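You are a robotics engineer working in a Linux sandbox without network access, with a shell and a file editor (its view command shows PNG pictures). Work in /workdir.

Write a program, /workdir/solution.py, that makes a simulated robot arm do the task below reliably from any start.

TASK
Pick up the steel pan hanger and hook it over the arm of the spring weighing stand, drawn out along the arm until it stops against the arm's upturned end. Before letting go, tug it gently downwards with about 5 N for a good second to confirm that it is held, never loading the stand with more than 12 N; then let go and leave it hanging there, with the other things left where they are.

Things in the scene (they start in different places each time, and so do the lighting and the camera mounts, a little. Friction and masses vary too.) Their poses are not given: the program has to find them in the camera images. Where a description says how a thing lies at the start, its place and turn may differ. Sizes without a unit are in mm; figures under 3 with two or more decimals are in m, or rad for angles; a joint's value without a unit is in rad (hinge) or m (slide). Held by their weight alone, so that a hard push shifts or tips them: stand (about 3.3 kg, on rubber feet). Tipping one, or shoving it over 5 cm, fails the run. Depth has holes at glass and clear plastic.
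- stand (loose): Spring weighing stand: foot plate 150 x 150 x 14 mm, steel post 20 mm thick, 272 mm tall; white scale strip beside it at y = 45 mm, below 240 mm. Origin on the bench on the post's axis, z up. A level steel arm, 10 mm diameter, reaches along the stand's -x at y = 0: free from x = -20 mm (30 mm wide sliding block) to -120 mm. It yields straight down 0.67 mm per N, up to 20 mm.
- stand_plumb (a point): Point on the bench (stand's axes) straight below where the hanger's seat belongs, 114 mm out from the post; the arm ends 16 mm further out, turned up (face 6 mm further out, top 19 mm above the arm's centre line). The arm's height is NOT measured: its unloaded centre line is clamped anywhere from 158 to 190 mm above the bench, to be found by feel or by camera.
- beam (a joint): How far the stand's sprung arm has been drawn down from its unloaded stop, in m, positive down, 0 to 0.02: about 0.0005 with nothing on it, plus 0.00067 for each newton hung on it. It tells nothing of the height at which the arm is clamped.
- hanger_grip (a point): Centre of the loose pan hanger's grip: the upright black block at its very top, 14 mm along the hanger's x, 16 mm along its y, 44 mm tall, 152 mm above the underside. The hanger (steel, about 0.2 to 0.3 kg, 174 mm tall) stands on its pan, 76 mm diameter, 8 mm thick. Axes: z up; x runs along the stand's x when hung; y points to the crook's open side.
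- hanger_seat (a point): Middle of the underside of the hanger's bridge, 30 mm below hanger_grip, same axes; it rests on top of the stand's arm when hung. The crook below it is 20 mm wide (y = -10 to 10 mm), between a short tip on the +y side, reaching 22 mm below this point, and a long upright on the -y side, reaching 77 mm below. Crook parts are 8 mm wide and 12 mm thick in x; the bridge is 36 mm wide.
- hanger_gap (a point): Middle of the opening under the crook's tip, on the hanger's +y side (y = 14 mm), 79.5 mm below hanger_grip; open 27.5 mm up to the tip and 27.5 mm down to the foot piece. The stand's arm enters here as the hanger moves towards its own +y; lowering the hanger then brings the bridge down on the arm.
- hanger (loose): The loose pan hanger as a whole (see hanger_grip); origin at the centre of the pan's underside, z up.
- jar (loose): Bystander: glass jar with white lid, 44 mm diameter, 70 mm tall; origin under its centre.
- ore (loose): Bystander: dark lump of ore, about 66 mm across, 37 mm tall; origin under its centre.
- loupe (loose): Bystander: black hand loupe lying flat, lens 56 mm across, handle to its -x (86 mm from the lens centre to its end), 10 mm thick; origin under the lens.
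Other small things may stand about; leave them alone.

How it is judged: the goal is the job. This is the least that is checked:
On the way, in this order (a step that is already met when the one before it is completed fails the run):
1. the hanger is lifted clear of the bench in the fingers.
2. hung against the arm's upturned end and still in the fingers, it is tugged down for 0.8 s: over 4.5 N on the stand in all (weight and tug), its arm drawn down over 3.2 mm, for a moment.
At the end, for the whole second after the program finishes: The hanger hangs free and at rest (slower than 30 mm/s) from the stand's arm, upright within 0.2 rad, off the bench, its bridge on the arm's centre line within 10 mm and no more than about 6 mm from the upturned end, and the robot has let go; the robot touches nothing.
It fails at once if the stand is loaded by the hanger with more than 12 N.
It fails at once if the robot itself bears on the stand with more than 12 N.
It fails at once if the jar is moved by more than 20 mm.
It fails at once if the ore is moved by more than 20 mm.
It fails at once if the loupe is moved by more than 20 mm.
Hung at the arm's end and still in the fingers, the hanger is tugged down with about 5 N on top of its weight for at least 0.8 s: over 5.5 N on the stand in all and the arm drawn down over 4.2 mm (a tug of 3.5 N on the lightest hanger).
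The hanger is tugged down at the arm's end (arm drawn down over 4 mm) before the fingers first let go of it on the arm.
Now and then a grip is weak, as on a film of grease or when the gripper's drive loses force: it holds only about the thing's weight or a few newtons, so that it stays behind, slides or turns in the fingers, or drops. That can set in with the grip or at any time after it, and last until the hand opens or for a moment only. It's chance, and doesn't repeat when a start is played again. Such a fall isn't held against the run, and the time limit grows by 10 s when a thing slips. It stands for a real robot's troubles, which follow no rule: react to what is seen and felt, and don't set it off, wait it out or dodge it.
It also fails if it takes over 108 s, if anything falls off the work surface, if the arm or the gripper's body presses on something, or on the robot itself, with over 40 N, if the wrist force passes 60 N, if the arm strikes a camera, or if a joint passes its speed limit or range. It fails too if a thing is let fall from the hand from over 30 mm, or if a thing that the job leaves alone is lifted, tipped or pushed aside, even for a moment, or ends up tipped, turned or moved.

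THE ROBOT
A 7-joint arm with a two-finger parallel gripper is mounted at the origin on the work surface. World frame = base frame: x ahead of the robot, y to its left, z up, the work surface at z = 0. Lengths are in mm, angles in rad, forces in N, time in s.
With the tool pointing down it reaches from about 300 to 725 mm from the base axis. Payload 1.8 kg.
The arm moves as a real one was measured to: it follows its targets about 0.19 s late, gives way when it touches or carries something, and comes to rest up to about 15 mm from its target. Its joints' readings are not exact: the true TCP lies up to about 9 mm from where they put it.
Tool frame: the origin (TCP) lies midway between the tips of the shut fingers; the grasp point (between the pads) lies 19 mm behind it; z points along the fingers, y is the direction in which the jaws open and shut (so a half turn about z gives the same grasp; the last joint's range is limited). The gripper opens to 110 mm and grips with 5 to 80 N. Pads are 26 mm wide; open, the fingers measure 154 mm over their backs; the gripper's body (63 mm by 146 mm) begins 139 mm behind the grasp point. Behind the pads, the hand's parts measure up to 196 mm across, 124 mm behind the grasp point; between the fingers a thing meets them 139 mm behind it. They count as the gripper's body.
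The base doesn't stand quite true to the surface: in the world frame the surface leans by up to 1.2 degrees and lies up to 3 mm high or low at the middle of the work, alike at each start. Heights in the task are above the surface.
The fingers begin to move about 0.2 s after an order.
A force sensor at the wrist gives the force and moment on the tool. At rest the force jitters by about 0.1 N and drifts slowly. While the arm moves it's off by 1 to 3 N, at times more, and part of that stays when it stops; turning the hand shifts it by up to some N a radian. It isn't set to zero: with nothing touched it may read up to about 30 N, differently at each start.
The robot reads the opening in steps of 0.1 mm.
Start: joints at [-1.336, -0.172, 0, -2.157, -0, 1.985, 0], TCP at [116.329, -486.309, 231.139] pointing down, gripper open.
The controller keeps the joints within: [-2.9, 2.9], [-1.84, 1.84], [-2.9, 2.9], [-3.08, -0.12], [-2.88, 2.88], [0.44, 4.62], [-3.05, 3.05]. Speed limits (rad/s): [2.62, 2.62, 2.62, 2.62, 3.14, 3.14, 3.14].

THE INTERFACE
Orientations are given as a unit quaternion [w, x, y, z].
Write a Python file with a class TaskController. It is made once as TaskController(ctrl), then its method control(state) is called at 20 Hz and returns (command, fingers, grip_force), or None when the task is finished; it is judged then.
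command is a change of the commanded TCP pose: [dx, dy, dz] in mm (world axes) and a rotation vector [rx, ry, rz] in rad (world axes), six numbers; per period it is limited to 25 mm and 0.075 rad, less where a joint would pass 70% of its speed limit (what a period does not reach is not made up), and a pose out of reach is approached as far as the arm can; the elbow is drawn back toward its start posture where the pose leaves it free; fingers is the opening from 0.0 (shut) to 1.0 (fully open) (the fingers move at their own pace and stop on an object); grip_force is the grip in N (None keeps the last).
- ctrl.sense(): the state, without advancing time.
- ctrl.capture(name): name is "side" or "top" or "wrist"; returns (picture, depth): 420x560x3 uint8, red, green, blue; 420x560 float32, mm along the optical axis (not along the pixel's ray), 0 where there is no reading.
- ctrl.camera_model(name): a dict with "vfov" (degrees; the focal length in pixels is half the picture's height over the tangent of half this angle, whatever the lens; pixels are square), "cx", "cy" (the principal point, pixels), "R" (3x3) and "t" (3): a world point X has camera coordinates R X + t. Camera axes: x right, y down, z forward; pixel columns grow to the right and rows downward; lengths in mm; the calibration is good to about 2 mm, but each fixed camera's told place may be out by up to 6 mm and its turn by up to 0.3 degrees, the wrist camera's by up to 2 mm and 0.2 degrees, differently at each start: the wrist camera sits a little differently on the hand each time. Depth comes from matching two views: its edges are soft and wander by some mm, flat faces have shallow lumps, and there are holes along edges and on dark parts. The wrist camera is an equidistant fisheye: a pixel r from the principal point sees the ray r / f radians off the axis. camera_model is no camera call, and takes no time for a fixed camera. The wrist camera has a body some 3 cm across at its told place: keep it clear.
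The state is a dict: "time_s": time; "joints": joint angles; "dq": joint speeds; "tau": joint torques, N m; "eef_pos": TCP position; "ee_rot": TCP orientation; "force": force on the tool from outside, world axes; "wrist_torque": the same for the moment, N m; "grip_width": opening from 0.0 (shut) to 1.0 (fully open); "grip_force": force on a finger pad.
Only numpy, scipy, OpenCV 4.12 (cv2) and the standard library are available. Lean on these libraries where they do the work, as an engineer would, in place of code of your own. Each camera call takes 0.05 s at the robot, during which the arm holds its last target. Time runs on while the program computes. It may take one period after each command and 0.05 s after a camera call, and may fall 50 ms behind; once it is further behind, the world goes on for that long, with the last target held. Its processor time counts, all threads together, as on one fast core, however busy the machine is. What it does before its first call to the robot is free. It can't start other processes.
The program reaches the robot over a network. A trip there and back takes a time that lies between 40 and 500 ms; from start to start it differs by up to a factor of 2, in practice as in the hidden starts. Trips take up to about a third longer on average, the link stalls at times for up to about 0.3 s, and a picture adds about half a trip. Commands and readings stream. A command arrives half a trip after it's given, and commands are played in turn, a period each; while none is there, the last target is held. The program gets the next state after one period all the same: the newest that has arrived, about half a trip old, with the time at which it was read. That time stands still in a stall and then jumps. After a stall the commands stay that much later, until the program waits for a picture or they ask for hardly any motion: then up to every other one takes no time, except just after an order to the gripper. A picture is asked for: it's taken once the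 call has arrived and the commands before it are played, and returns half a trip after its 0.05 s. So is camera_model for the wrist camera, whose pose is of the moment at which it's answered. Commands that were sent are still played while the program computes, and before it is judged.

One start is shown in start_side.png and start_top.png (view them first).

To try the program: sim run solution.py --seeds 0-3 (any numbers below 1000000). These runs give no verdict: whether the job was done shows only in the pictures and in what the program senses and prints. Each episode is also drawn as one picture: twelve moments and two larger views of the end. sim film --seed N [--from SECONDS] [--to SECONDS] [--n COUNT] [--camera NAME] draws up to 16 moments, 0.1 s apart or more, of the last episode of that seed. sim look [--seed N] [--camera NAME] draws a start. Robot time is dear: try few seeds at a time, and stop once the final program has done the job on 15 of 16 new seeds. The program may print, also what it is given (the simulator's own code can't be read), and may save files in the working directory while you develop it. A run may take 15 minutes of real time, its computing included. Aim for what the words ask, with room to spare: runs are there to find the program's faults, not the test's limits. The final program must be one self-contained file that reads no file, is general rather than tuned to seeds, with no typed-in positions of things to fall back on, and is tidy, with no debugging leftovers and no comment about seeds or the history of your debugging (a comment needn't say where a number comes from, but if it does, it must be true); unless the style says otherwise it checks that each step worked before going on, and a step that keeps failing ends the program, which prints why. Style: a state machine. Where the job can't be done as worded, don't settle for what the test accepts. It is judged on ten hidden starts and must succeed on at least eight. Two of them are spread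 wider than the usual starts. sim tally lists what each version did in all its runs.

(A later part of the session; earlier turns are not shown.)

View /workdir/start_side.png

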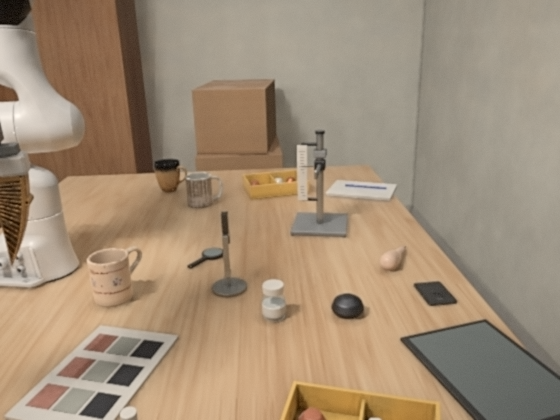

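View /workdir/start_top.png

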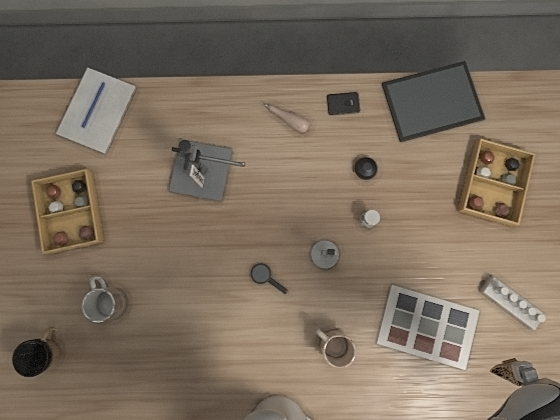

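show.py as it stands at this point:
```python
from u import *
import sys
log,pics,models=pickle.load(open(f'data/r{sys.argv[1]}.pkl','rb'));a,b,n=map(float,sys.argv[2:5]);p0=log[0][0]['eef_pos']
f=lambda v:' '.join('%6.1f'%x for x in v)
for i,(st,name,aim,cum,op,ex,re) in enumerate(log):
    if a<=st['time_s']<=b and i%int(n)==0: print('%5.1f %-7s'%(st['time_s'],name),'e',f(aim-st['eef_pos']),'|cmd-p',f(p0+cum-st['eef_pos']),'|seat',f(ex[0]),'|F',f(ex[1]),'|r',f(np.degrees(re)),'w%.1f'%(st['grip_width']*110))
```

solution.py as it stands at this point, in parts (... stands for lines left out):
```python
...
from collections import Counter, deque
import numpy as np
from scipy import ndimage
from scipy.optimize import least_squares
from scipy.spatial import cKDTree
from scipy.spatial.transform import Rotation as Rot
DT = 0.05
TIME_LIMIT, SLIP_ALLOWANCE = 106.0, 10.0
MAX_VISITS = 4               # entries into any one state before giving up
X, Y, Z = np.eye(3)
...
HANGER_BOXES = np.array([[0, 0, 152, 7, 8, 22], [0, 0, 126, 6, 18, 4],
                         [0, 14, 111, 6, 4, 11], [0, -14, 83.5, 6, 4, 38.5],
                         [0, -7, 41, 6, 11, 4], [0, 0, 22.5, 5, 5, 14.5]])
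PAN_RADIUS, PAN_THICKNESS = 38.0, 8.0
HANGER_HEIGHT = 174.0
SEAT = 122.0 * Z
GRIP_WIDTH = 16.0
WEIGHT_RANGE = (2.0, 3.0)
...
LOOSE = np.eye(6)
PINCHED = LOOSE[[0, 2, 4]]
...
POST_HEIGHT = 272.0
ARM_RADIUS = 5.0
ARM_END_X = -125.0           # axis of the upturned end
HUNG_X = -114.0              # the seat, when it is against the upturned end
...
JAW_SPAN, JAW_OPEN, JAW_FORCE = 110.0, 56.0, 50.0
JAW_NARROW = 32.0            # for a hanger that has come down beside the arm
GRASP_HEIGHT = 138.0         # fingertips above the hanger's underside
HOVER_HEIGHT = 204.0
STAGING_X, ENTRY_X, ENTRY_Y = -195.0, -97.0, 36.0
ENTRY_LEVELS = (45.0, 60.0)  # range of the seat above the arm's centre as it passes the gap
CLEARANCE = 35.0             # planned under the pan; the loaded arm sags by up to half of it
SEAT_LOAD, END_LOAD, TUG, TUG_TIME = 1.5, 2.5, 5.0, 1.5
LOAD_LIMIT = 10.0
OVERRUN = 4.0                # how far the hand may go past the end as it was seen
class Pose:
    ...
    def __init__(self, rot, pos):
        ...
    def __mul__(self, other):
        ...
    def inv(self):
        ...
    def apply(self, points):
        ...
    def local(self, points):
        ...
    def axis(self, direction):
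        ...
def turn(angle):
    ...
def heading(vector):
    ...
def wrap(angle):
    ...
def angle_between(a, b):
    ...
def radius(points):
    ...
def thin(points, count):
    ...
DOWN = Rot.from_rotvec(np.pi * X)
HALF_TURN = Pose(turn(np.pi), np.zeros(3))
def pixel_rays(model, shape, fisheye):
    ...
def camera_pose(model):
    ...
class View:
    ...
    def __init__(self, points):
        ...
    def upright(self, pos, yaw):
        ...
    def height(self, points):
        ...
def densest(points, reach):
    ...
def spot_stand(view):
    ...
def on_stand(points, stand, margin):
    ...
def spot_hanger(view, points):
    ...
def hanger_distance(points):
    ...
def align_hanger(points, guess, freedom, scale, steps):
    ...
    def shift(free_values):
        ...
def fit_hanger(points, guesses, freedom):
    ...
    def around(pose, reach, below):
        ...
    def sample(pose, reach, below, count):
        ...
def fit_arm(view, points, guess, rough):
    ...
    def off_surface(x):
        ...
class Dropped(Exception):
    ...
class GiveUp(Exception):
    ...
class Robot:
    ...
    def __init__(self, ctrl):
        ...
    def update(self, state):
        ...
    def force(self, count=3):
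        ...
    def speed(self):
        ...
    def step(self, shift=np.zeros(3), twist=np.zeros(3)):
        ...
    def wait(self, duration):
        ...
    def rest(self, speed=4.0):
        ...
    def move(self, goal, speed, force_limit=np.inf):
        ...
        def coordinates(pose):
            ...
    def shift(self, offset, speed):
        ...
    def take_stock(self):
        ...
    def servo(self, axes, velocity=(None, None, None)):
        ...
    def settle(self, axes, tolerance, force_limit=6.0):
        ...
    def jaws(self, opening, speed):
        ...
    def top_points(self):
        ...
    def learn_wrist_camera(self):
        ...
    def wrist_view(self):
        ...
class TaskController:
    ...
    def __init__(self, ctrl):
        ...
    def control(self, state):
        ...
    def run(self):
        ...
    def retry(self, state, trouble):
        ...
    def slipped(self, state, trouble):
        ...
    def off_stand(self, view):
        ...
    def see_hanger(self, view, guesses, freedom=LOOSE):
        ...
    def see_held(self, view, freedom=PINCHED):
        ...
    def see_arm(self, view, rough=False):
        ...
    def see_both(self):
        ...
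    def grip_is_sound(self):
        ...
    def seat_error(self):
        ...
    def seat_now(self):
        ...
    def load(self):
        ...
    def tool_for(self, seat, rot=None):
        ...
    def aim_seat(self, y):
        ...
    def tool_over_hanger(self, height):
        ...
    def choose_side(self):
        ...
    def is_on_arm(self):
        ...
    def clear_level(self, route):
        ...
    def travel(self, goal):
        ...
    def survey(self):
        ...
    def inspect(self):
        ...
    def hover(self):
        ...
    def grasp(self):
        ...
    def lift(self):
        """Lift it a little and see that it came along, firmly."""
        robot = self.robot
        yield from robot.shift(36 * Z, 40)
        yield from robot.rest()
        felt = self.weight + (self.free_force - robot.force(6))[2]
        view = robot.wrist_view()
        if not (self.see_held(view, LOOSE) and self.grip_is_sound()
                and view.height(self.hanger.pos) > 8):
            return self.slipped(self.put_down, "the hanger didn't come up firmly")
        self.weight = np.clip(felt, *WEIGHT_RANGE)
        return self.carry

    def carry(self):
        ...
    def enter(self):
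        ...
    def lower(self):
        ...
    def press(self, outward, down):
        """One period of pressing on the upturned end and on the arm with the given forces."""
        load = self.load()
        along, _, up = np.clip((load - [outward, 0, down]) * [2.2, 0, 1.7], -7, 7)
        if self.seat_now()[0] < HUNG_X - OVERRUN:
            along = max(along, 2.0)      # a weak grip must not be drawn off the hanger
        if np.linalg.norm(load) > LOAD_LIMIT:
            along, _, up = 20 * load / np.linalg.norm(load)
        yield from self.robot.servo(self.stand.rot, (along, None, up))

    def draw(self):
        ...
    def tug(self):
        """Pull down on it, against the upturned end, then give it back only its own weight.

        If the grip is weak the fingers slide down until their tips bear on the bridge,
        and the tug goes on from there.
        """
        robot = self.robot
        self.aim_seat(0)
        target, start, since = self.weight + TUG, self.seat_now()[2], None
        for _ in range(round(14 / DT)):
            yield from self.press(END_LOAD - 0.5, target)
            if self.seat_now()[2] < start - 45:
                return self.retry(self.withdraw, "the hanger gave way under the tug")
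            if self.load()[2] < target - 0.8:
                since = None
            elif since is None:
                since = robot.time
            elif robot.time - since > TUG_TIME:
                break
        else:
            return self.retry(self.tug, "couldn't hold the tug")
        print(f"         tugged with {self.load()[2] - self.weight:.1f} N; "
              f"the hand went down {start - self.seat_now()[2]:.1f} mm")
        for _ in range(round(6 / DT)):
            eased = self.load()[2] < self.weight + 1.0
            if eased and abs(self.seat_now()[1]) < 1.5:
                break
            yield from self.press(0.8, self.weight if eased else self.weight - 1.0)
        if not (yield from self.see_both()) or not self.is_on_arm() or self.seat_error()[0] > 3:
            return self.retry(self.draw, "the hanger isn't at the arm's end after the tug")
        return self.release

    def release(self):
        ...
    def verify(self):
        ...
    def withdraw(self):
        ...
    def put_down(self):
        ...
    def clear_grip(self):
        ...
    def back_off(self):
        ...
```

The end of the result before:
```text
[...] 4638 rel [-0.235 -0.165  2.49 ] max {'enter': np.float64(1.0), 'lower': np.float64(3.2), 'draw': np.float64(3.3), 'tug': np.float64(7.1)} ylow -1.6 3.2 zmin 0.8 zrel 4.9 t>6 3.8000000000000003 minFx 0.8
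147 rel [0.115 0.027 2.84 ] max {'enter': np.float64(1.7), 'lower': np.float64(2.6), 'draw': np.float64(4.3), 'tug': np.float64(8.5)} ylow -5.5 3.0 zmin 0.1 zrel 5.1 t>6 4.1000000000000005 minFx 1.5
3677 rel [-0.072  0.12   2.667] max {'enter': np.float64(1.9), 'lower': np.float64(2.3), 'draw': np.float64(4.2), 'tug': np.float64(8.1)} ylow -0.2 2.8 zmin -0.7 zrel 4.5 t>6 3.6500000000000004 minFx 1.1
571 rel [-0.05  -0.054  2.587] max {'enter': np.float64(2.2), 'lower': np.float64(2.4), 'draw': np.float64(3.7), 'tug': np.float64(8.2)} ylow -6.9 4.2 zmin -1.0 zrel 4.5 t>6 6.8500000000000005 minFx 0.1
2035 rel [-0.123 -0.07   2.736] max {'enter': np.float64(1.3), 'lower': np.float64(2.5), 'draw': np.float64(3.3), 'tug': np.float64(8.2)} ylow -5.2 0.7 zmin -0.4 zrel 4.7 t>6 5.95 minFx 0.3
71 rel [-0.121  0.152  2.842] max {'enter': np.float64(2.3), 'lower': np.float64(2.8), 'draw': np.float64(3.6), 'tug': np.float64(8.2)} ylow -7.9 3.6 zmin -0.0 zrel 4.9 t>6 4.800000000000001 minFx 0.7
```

```bash
cd /workdir; python3 show.py 71 20 33 6; python3 - <<'E'
exec(open('ed.py').read())
rep("np.clip((load - [outward, 0, down]) * [2.2, 0, 1.7], -7, 7)","np.clip((load - [outward, 0, down]) * [2.2, 0, 1.7], -7, 7)\n        up += np.clip(2.0 * (load[2] - down), -0.8, 0.8)    # to get through the joints' friction")
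rep("< target - 0.8:","< target - 0.5:")
rep("        self.weight = np.clip(felt, *WEIGHT_RANGE)\n","        # The reading shifts as the arm moves, so it is blended with the weight expected.\n        self.weight = (np.clip(felt, *WEIGHT_RANGE) + np.mean(WEIGHT_RANGE)) / 2\n")
save()
E
cat > fault.py <<'E'

_B2=TaskController
PLAN={1116:('carry',2.6,1.0,22),1078:('carry',1.0,0.15,16.6),147:('lower',1.0,1.0,22),3677:('draw',0.5,99,15.9),2035:('enter',2.0,1.0,22)}
class TaskController(_B2):
    t0=None;over=False
    def control(s,st):
        r=super().control(st)
        if r is None or 'top' not in s.models or s.over: return r
        name,d,dur,w=PLAN[int(abs(s.models['top']['t'][0]*100))]
        if s.t0 is None and s.log[-1][1]==name: s.t0=len(s.log)
        if s.t0 is not None:
            t=(len(s.log)-s.t0)*.05
            if t>=d+dur or s.robot.opening>16: s.over=True
            elif t>=d: return r[0],w/110,r[2]
        return r
E
cat solution.py tail.py fault.py > devf.py; sim run devf.py --seeds 5,7,9,10,12 > o.txt; cut -c1-170 o.txt
```

```text
 20.4 enter   e    0.1    1.0   -0.1 |cmd-p   -1.2    4.5    7.7 |seat -188.4  -44.8   63.7 |F    0.4   -1.6   -0.4 |r   -0.0    0.0   -0.1 w13.6
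 20.7 enter   e    0.8   16.3   -1.9 |cmd-p   -0.5   19.8    6.0 |seat -188.5  -44.8   63.6 |F    0.3   -1.7   -0.3 |r   -0.2    0.1   -0.7 w13.6
 21.0 enter   e    2.1   38.9   -4.6 |cmd-p    0.9   42.4    3.2 |seat -183.8  -44.1   63.3 |F    0.1   -1.8   -0.4 |r   -0.7    0.2   -2.3 w13.6
 21.3 enter   e    3.3   47.8   -5.9 |cmd-p    2.1   51.3    1.9 |seat -164.5  -41.4   61.5 |F    0.6   -2.1   -0.7 |r   -1.2    0.2   -3.4 w13.6
 21.5 enter   e    3.8   43.6   -5.7 |cmd-p    2.6   47.1    2.1 |seat -142.6  -38.6   59.5 |F   -0.2   -1.7   -0.9 |r   -1.6    0.1   -3.3 w13.6
 21.9 enter   e    2.7    8.9   -1.8 |cmd-p    1.5   12.4    6.0 |seat -105.6  -34.5   55.8 |F    1.4   -1.5   -0.5 |r   -2.0   -0.1   -2.2 w13.6
 22.2 enter   e    1.7    4.0   -1.4 |cmd-p    0.4    7.5    6.4 |seat -100.5  -34.8   55.4 |F   -0.4   -2.2   -0.4 |r   -2.1   -0.2   -1.5 w13.6
 22.5 enter   e    1.7   -8.2   -0.2 |cmd-p    1.6   -6.4    7.0 |seat  -88.5  -33.0   54.3 |F    0.8   -1.6   -0.2 |r   -2.1   -0.2   -1.3 w13.6
 22.8 enter   e    1.3   -7.7   -0.3 |cmd-p    2.2   -9.3    7.0 |seat  -88.9  -33.5   54.3 |F    0.5   -1.7   -0.6 |r   -2.1   -0.3   -1.2 w13.6
 23.1 enter   e   -1.1    0.1    0.1 |cmd-p    1.3  -10.2    7.0 |seat  -89.6  -34.0   54.2 |F    0.7   -1.8   -0.6 |r    0.0    0.0    0.0 w13.6
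 23.4 enter   e   -9.3    2.5    0.3 |cmd-p   -6.8   -7.9    7.2 |seat  -92.4  -35.4   53.7 |F    0.5   -1.6   -0.6 |r    0.1   -0.0    0.1 w13.6
 23.7 enter   e  -21.3    4.9    0.0 |cmd-p  -18.9   -5.5    6.9 |seat  -95.5  -36.8   53.6 |F    0.3   -1.6   -0.5 |r   -0.1   -0.0   -0.0 w13.6
 24.0 enter   e  -30.9    3.8   -0.1 |cmd-p  -28.4   -6.5    6.8 |seat  -95.3  -36.0   53.4 |F    0.2   -1.4   -0.5 |r   -0.4   -0.2   -0.2 w13.6
 24.3 enter   e  -32.6    1.6    1.0 |cmd-p  -30.2   -8.7    7.9 |seat  -94.0  -32.5   52.2 |F    0.7   -2.0   -0.5 |r   -0.1   -0.3   -0.0 w13.6
 24.6 enter   e  -22.2    2.0    1.8 |cmd-p  -19.8   -8.4    8.7 |seat  -96.1  -22.0   51.6 |F    0.3   -1.6   -0.7 |r    0.6   -0.6    0.3 w13.6
 24.9 enter   e  -11.6    3.1    0.8 |cmd-p   -9.2   -7.2    7.7 |seat  -98.9  -11.7   52.8 |F    0.5   -1.5   -0.5 |r    1.2   -0.8    0.6 w13.6
 25.2 enter   e   -8.7    4.0    0.9 |cmd-p   -6.3   -6.3    7.8 |seat -100.2   -8.9   52.9 |F    0.6   -1.6   -0.4 |r    1.3   -0.9    0.7 w13.6
 26.2 lower   e   -9.6    1.2   -0.3 |cmd-p   -8.5   -5.5    5.3 |seat -100.6   -7.9   50.4 |F    0.1   -0.0    0.0 |r    1.4   -0.9    0.7 w13.6
 26.5 lower   e   -8.8    1.5   -0.2 |cmd-p  -11.3   -4.8    1.8 |seat -100.9   -7.2   49.9 |F    0.2   -0.2    0.2 |r    1.4   -1.0    0.7 w13.6
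 26.8 lower   e   -2.8    3.0   -0.1 |cmd-p   -7.6   -2.0    1.0 |seat -103.2   -1.2   46.9 |F   -0.3    0.0   -0.1 |r    1.6   -1.4    0.7 w13.6
 27.0 lower   e    0.9    3.5   -0.0 |cmd-p   -4.3    0.0    1.0 |seat -104.2    2.3   43.7 |F    0.1    0.1    0.0 |r    1.5   -1.3    0.7 w13.6
 27.4 lower   e    2.1    3.3    0.0 |cmd-p   -1.8    1.4    0.3 |seat -104.1    3.4   40.5 |F   -0.0   -0.4    0.1 |r    1.4   -0.9    0.6 w13.6
 27.6 lower   e    2.3    2.7    0.0 |cmd-p   -0.1    2.3    0.1 |seat -103.5    3.6   36.9 |F   -0.1   -0.1    0.1 |r    1.3   -0.6    0.5 w13.6
 28.0 lower   e    1.5    2.2    0.0 |cmd-p    0.3    3.2    0.3 |seat -102.9    2.7   32.8 |F    0.0    0.1   -0.0 |r    1.2   -0.3    0.5 w13.6
 28.3 lower   e    0.6    2.1   -0.0 |cmd-p    0.0    4.3   -0.5 |seat -102.6    1.8   29.7 |F   -0.3    0.3    0.1 |r    1.2   -0.0    0.5 w13.6
 28.6 lower   e    0.1    2.1   -0.0 |cmd-p   -0.3    5.6   -1.3 |seat -102.5    1.2   26.6 |F    0.0    0.3    0.1 |r    1.1    0.2    0.5 w13.6
 28.9 lower   e    0.3    1.5   -0.0 |cmd-p    0.1    6.2   -2.1 |seat -101.9    1.5   23.4 |F   -0.3    0.2   -0.1 |r    0.9    0.3    0.5 w13.6
 29.2 lower   e    2.5    0.1    0.1 |cmd-p    2.2    5.4   -2.6 |seat -100.7    2.4   20.1 |F   -0.3    0.1    0.0 |r    0.7    0.3    0.6 w13.6
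 29.4 lower   e    3.1   -0.6    0.1 |cmd-p    4.4    4.5   -3.7 |seat -100.0    3.1   17.4 |F   -0.1    0.1   -0.3 |r    0.5    0.3    0.5 w13.6
 29.8 lower   e    2.4   -0.8    0.1 |cmd-p    5.2    4.0   -3.3 |seat  -99.7    2.5   13.9 |F    0.0    0.1    0.0 |r    0.3    0.2    0.4 w13.6
 30.1 lower   e    1.1   -0.6    0.0 |cmd-p    4.9    3.9   -1.3 |seat  -99.7    1.1    9.9 |F   -0.0    0.2    0.2 |r    0.1    0.2    0.2 w13.6
 30.4 lower   e    0.1   -0.4    0.0 |cmd-p    4.1    3.9    0.3 |seat  -99.8    0.1    6.8 |F   -0.2    0.1   -0.0 |r    0.1    0.1    0.1 w13.6
 30.7 lower   e   -0.6   -0.1   -0.0 |cmd-p    3.4    4.1    0.5 |seat  -99.9   -0.6    5.1 |F   -0.2    0.1    0.4 |r    0.0    0.1    0.1 w13.6
 31.0 lower   e   -0.8   -0.1   -0.0 |cmd-p    2.7    4.1   -0.8 |seat  -99.9   -0.9    4.9 |F   -0.2    0.2    0.6 |r   -0.0    0.1    0.0 w13.6
 31.3 lower   e   -1.1   -0.2   -0.0 |cmd-p    1.7    4.0   -2.0 |seat  -99.8   -1.1    4.5 |F   -0.2    0.3    1.4 |r   -0.0    0.1   -0.0 w13.6
 31.6 lower   e   -1.2   -0.2    0.3 |cmd-p    1.1    4.0   -2.2 |seat  -99.7   -1.2    4.0 |F   -0.5    0.3    1.8 |r   -0.0    0.1   -0.0 w13.6
 31.9 lower   e   -1.2   -0.2    0.9 |cmd-p    1.1    4.0   -1.6 |seat  -99.7   -1.2    3.4 |F   -0.5    0.2    2.6 |r   -0.0    0.1   -0.0 w13.6
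 32.7 draw    e   -2.7    0.3   -0.1 |cmd-p   -0.1    2.8   -1.1 |seat  -99.9   -2.7    5.0 |F   -0.4    0.2    2.8 |r   -0.0    0.1   -0.0 w13.6
 33.0 draw    e   -2.7    0.3   -0.1 |cmd-p   -1.8    0.9   -0.4 |seat -100.0   -2.7    5.0 |F   -0.4    0.3    2.8 |r   -0.0    0.1   -0.0 w13.6
seed 5: ran (46.27 s, 0.47 s of it while the program computed)
  peaks (forces smoothed over 0.04 s; joint_speed as a share of its limit): {'wrist_N': 3.78, 'joint_speed': 0.44}
  printed:
      0.0 s  survey
      0.0 s  inspect
          H True 4.7 [ 489.2 -163.7   -0.7] yaw -53 lean 0.5 seat_tool [ 49.6 -96.6 113.3] ax [ 0.002 -0.008] err [-358.8   96.4  -55.7] w 56.0
      4.7 s  hover
          H True 7.1 [ 490.4 -164.7    1.1] yaw -56 lean 0.3 seat_tool [ 8.3 -0.  80.4] ax [-0.022 -0.007] err [-359.2   95.7  -53.9] w 56.0
      7.1 s  grasp
     13.1 s  lift
          H True 15.3 [ 490.  -163.7    1.6] yaw -57 lean 0.4 seat_tool [-4.2  1.7 48.5] ax [ 0.027 -0.016] err [-358.5   96.   -53.4] w 10.8
             the hanger didn't come up firmly
     15.3 s  put_down
     21.5 s  hover
          H True 23.0 [ 489.6 -165.8    1.4] yaw -55 lean 0.2 seat_tool [-12.6  11.1  68.2] ax [ 0.009 -0.008] err [-360.1   96.6  -53.6] w 56.0
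     23.0 s  grasp
     29.4 s  lift
          H True 31.6 [ 490.8 -166.6   29.3] yaw -55 lean 0.7 seat_tool [-0.5  0.5 16.7] ax [ 0.008 -0.002] err [-360.3   97.1  -25.7] w 12.7
     31.6 s  carry
             the hanger slipped out of the fingers
     35.9 s  back_off
     38.5 s  inspect
             no upright hanger in sight; it may have toppled
     41.6 s  inspect
             no upright hanger in sight; it may have toppled
     43.1 s  inspect
          H False 44.6 [625.4 104.2 113.4] yaw 85 lean 2.4 seat_tool [  42.1 -102.2   85. ] ax [-0.021  0.013] err [-89.8 -28.9  56.1] w 56.0
             what is in sight doesn't fit the hanger's shape
    stopped: 'inspect' keeps failing: what is in sight doesn't fit the hanger's shape
    id 1116
seed 7: ran (25.29 s, 0.37 s of it while the program computed)
  peaks (forces smoothed over 0.04 s; joint_speed as a share of its limit): {'wrist_N': 3.5, 'joint_speed': 0.2}
  printed:
      0.0 s  survey
      0.0 s  inspect
          H True 4.3 [ 487.  -222.3    0.7] yaw 152 lean 0.2 seat_tool [  45.6 -100.7  111.3] ax [ 0.003 -0.011] err [-350.8  134.2  -55.7] w 56.0
      4.3 s  hover
          H True 6.6 [ 489.3 -223.4    3.1] yaw 156 lean 0.3 seat_tool [ 8.5  4.6 79.9] ax [-0.014 -0.015] err [-351.5  132.3  -53.4] w 56.0
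      6.6 s  grasp
     12.6 s  lift
          H True 14.8 [ 490.9 -225.9   31.8] yaw 154 lean 0.7 seat_tool [ 0.4  0.  17.4] ax [0.01  0.003] err [-352.6  131.8  -24.7] w 13.6
     14.8 s  carry
             the hanger slipped out of the fingers
     16.6 s  back_off
     19.1 s  inspect
             no upright hanger in sight; it may have toppled
     21.0 s  inspect
             no upright hanger in sight; it may have toppled
     22.4 s  inspect
             no upright hanger in sight; it may have toppled
    stopped: 'inspect' keeps failing: no upright hanger in sight; it may have toppled
    id 1078
seed 9: ran (52.22 s, 0.65 s of it while the program computed)
  peaks (forces smoothed over 0.04 s; joint_speed as a share of its limit): {'wrist_N': 5.67, 'joint_speed': 0.3}
  printed:
      0.0 s  survey
      0.0 s  inspect
          H True 4.7 [ 542.5 -302.6    2. ] yaw -153 lean 0.4 seat_tool [ 32.6 -87.6 110.5] ax [ 0.005 -0.029] err [-306.7  139.8  -57.5] w 56.0
      4.7 s  hover
          H True 7.1 [ 544.5 -301.5    4.4] yaw -155 lean 0.5 seat_tool [ 3.2  9.5 79.7] ax [-0.001 -0.006] err [-307.   137.4  -55.1] w 56.0
      7.1 s  grasp
     13.3 s  lift
          H True 15.4 [ 549.3 -302.1   32.4] yaw -153 lean 1.1 seat_tool [ 1.2  0.8 17.1] ax [-0.006  0.   ] err [-306.8  135.1  -27.2] w 13.7
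     15.4 s  carry
          H True 19.6 [583.3 -50.8 110.7] yaw -74 lean 1.5 seat_tool [ 1.2  0.8 17.2] ax [-0.007  0.   ] err [-80.8  29.8  49.7] w 13.7
          A True [556.2 136.5 183.3] yaw 100.8 h 180.5 err [-76.8   8.6  41.2] W 2.58
     19.6 s  enter
          H True 25.0 [571.4  46.4 106.2] yaw -80 lean 1.0 seat_tool [ 1.3  0.8 17.1] ax [-0.004  0.   ] err [22.3  5.1 38.4] w 13.7
          A True [557.2 136.7 186. ] yaw 100.7 h 180.6 err [22.4  5.9 35.9] W 2.58
     25.0 s  lower
          H True 27.9 [584.1  46.5  68.8] yaw -79 lean 0.3 seat_tool [ 2.5  0.8 43.5] ax [-0.007  0.   ] err [22.3 -7.  -1.8] w 11.7
          A True [557.2 136.7 183.9] yaw 101.2 h 178.6 err [22.3 -6.3  0.4] W 2.58
     27.9 s  draw
          H True 34.1 [579.   29.3  69.6] yaw -79 lean 2.6 seat_tool [ 5.   0.7 43.5] ax [-0.057  0.002] err [0.8 1.4 1.1] w 11.7
          A True [555.9 136.4 184.1] yaw 101.3 h 179.4 err [0.8 0.3 0.7] W 2.58
     34.1 s  tug
             tugged with 5.5 N; the hand went down 5.5 mm
          H True 43.7 [580.7  26.4  69.2] yaw -79 lean 1.0 seat_tool [ 3.6  0.8 43.3] ax [-0.03   0.001] err [ 0.1 -1.3  0.3] w 11.7
          A True [556.3 137.3 183.7] yaw 101.2 h 178.9 err [ 0.1 -0.9  0.8] W 2.58
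     43.7 s  release
     47.6 s  verify
          H True 48.7 [583.4  21.9  68.3] yaw -74 lean 1.4 seat_tool [  4.4  -1.9 113.1] ax [-0.009 -0.021] err [-1.9  0.6 -0.2] w 56.0
          H True 49.3 [582.3  22.   68.3] yaw -74 lean 0.9 seat_tool [  4.5  -1.8 113.1] ax [-0.01  -0.013] err [-1.8  0.6 -0.2] w 56.0
          H True 49.9 [582.8  23.6  68.2] yaw -70 lean 0.8 seat_tool [  4.9  -1.  113.2] ax [-0.019 -0.012] err [-1.4 -0.3 -0.3] w 56.0
          H True 50.4 [582.2  22.4  68.3] yaw -71 lean 0.9 seat_tool [  4.5  -2.  113.1] ax [-0.014 -0.014] err [-1.8  0.8 -0.2] w 56.0
          A True [556.9 137.4 183.1] yaw 100.9 h 178.3 err [-1.8  0.7  0.2] W 2.58
             seat -1.8 mm from the end, 0.7 mm across; lean 0.016 rad
    done: the hanger hangs at the arm's end
    id 147
seed 10: ran (83.22 s, 0.7 s of it while the program computed)
  peaks (forces smoothed over 0.04 s; joint_speed as a share of its limit): {'wrist_N': 3.23, 'joint_speed': 0.39}
  printed:
      0.0 s  survey
      0.0 s  inspect
          H True 4.3 [ 499.7 -207.3   -1.1] yaw -21 lean 0.2 seat_tool [ 43.6 -95.8 113.5] ax [-0.004 -0.012] err [-174.6   43.9  -54.6] w 56.0
      4.3 s  hover
          H True 6.9 [ 500.3 -207.1    1.2] yaw -19 lean 0.6 seat_tool [ 7.3  5.1 80.1] ax [-0.001 -0.013] err [-174.8   42.5  -52.3] w 56.0
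      6.9 s  grasp
     13.0 s  lift
          H True 15.1 [ 503.3 -209.4   30.3] yaw -18 lean 0.9 seat_tool [ 0.3 -1.  17.4] ax [ 0.002 -0.004] err [-174.6   41.6  -23.2] w 13.7
     15.1 s  carry
          H True 19.4 [ 584.5 -125.8  106.5] yaw 84 lean 1.4 seat_tool [ 0.4 -1.  17.4] ax [ 0.005 -0.004] err [-87.  -30.9  51.9] w 13.7
          A True [573.6  68.3 173.8] yaw 79.7 h 175.2 err [-76.8 -43.   46.2] W 2.35
     19.4 s  enter
          H True 24.1 [556.1 -25.6  96.7] yaw 79 lean 1.7 seat_tool [ 0.1 -1.  17.4] ax [-0.002 -0.004] err [18.4 -1.5 38.4] w 13.7
          A True [575.2  68.  176.6] yaw 79.2 h 175.3 err [18.5 -0.8 35.9] W 2.35
     24.1 s  lower
          H True 29.9 [559.9 -26.9  59.2] yaw 80 lean 0.3 seat_tool [ 0.3 -1.  17.4] ax [-0.004 -0.004] err [18.6 -0.8 -1.6] w 13.7
          A True [574.9  68.1 175.4] yaw 79.0 h 173.8 err [18.6 -1.4 -0.3] W 2.35
     29.9 s  draw
          H True 36.0 [557.4 -28.3  60.1] yaw 80 lean 6.6 seat_tool [ 8.8 -1.2 18.2] ax [-0.114 -0.002] err [ 3.5  0.6 -0.1] w 15.9
          A True [574.9  68.1 175. ] yaw 79.4 h 173.9 err [3.5 1.3 0.2] W 2.35
             the hanger stopped short of the arm's end
     36.0 s  draw
          H True 39.5 [559.5 -47.6  59.2] yaw 80 lean 2.2 seat_tool [21.  -1.4 22. ] ax [ 0.038 -0.004] err [ 3.4 -3.4 -0.4] w 15.9
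          A True [574.7  68.1 174.5] yaw 79.4 h 173.7 err [ 3.4 -3.5  0.1] W 2.35
             the hanger stopped short of the arm's end
     39.5 s  draw
          H True 42.1 [554.8 -43.4  58.6] yaw 80 lean 0.5 seat_tool [31.9 -1.5 26.6] ax [ 0.009 -0.004] err [ 3.3  0.9 -0.3] w 15.9
          A True [573.9  68.3 174.2] yaw 79.7 h 173.8 err [ 3.3  0.7 -0.1] W 2.35
             the hanger stopped short of the arm's end
     42.1 s  draw
          H True 44.6 [555.3 -44.7  58.4] yaw 80 lean 0.8 seat_tool [42.5 -1.7 29.9] ax [ 0.014 -0.004] err [ 2.8 -0.1 -0.4] w 15.9
          A True [573.9  68.3 173.9] yaw 79.8 h 173.8 err [ 2.8  0.  -0.1] W 2.35
     44.6 s  tug
             the hanger gave way under the tug
     52.1 s  withdraw
          H False 53.2 [555.3 -44.7  58.4] yaw 80 lean 0.9 seat_tool [ 48.9  -2.  -19.4] ax [ 0.015 -0.006] err [ 0.   0.  -0.1] w 15.9
     61.5 s  carry
          H False 64.1 [555.3 -44.7  58.4] yaw 80 lean 0.7 seat_tool [120.6 -36.9  89.6] ax [ 0.024 -0.   ] err [ 0.   0.  -0.1] w 15.9
             the hanger has shifted in the fingers
     64.1 s  put_down
     75.2 s  hover
          H False 77.0 [ 500.3 -207.1    1.2] yaw -19 lean 0.6 seat_tool [-6.1 -0.1 70.2] ax [0.031 0.002] err [-170.7   24.5  -59.1] w 56.0
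             the hanger isn't under the hand
     77.0 s  inspect
             no upright hanger in sight; it may have toppled
     78.9 s  inspect
             no upright hanger in sight; it may have toppled
     80.3 s  inspect
             no upright hanger in sight; it may have toppled
    stopped: 'inspect' keeps failing: no upright hanger in sight; it may have toppled
    id 3677
seed 12: ran (77.33 s, 0.7 s of it while the program computed)
  peaks (forces smoothed over 0.04 s; joint_speed as a share of its limit): {'wrist_N': 5.73, 'joint_speed': 0.43}
  printed:
      0.0 s  survey
      0.0 s  inspect
          H True 4.5 [ 615.2 -303.9    2.5] yaw -149 lean 0.6 seat_tool [ 45.2 -95.3 109. ] ax [ 0.005 -0.   ] err [-341.5 -145.3  -47.9] w 56.0
      4.5 s  hover
          H True 7.1 [ 614.5 -305.5    4.8] yaw -152 lean 0.6 seat_tool [ 3.1  1.5 79. ] ax [ 0.01  -0.004] err [-341.  -145.9  -45.6] w 56.0
      7.1 s  grasp
     13.0 s  lift
          H True 14.9 [ 621.4 -305.1   32.8] yaw -153 lean 1.1 seat_tool [ 3.4  0.5 17. ] ax [-0.008  0.005] err [-339.5 -149.8  -17.6] w 13.6
     14.9 s  carry
          H True 19.3 [458.1 -19.7 107.4] yaw -98 lean 2.6 seat_tool [ 3.6  0.5 16.9] ax [-0.008  0.005] err [-79.6  40.3  55.3] w 13.6
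          A True [533.  157.8 172.8] yaw 80.4 h 170.1 err [-75.4  40.9  49.7] W 2.58
     19.3 s  enter
             the hanger slipped out of the fingers
     22.9 s  back_off
     25.4 s  inspect
          H True 27.0 [474.5  56.2   4.4] yaw -94 lean 0.2 seat_tool [ 31.3 -31.5 166.5] ax [0.004 0.01 ] err [  6.6  43.8 -52.1] w 56.0
     27.0 s  hover
          H True 31.6 [473.2  59.5   4.9] yaw -94 lean 0.6 seat_tool [-9.7  3.5 88.6] ax [0.016 0.033] err [  8.3  44.8 -51.6] w 56.0
     31.6 s  grasp
     35.3 s  lift
          H True 37.5 [481.   65.5  29.2] yaw -92 lean 0.9 seat_tool [-0.6 -0.3 14.5] ax [-0.005 -0.005] err [ 13.7  38.9 -27.3] w 13.7
     37.5 s  carry
          H True 43.9 [539.7 -30.6 103.5] yaw 79 lean 0.5 seat_tool [-0.9 -0.3 14.6] ax [-0.006 -0.005] err [-70.3 -37.4  44.7] w 13.7
          A True [531.7 158.9 172.4] yaw 81.3 h 170.1 err [-71.7 -36.1  45. ] W 2.61
     43.9 s  enter
          H True 48.4 [523.   61.4  97.2] yaw 81 lean 1.2 seat_tool [-0.6 -0.3 14.5] ax [-0.008 -0.005] err [17.8 -6.8 40.4] w 13.7
          A True [533.6 158.7 174.8] yaw 80.1 h 170.0 err [18.1 -7.  38.3] W 2.61
     48.4 s  lower
          H True 54.2 [520.3  62.7  57.2] yaw 81 lean 0.1 seat_tool [-0.6 -0.3 14.5] ax [-0.008 -0.005] err [18.3 -1.  -1.6] w 13.7
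          A True [533.  158.8 173.5] yaw 80.2 h 168.5 err [18.3 -1.5 -0.2] W 2.61
     54.2 s  draw
          H True 59.5 [515.7  47.5  57.6] yaw 81 lean 0.2 seat_tool [-0.5 -0.3 14.5] ax [-0.01  -0.005] err [2.3 0.2 0.2] w 13.7
          A True [533.2 158.7 173.7] yaw 80.3 h 169.1 err [ 2.2  0.6 -0.1] W 2.61
     59.5 s  tug
             tugged with 5.5 N; the hand went down 5.4 mm
          H True 69.5 [517.2  47.2  56.2] yaw 82 lean 0.0 seat_tool [-0.7 -0.3 14.5] ax [-0.008 -0.005] err [ 0.4 -0.8 -1.6] w 13.7
          A True [532.8 161.1 172.5] yaw 80.6 h 167.9 err [ 0.4 -1.  -0.4] W 2.61
     69.5 s  release
     73.3 s  verify
          H True 74.3 [516.3  44.5  56.5] yaw 78 lean 0.7 seat_tool [ 0.8  3.3 79.6] ax [-0.008 -0.   ] err [-2.  -2.  -0.1] w 56.0
          H True 74.7 [516.3  44.4  56.6] yaw 79 lean 0.9 seat_tool [ 0.8  3.6 79.6] ax [-0.007  0.002] err [-2.  -2.3 -0. ] w 56.0
          H True 75.1 [516.7  44.1  56.7] yaw 79 lean 0.7 seat_tool [ 0.9  3.6 79.5] ax [-0.005 -0.002] err [-1.9 -2.2  0. ] w 56.0
          H True 75.6 [516.3  43.6  56.6] yaw 80 lean 0.9 seat_tool [ 0.6  3.4 79.6] ax [-0.003 -0.001] err [-2.1 -2.1 -0. ] w 56.0
          A True [535.2 160.7 172.5] yaw 80.1 h 168.1 err [-2.2 -0.7 -0.2] W 2.61
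             seat -2.2 mm from the end, -0.7 mm across; lean 0.015 rad
    done: the hanger hangs at the arm's end
    id 2035
seed 5 drawn, picture: /workdir/pics/film_27_5.png
seed 7 drawn, picture: /workdir/pics/film_27_7.png
seed 9 drawn, picture: /workdir/pics/film_27_9.png
seed 10 drawn, picture: /workdir/pics/film_27_10.png
seed 12 drawn, picture: /workdir/pics/film_27_12.png
5 run
```

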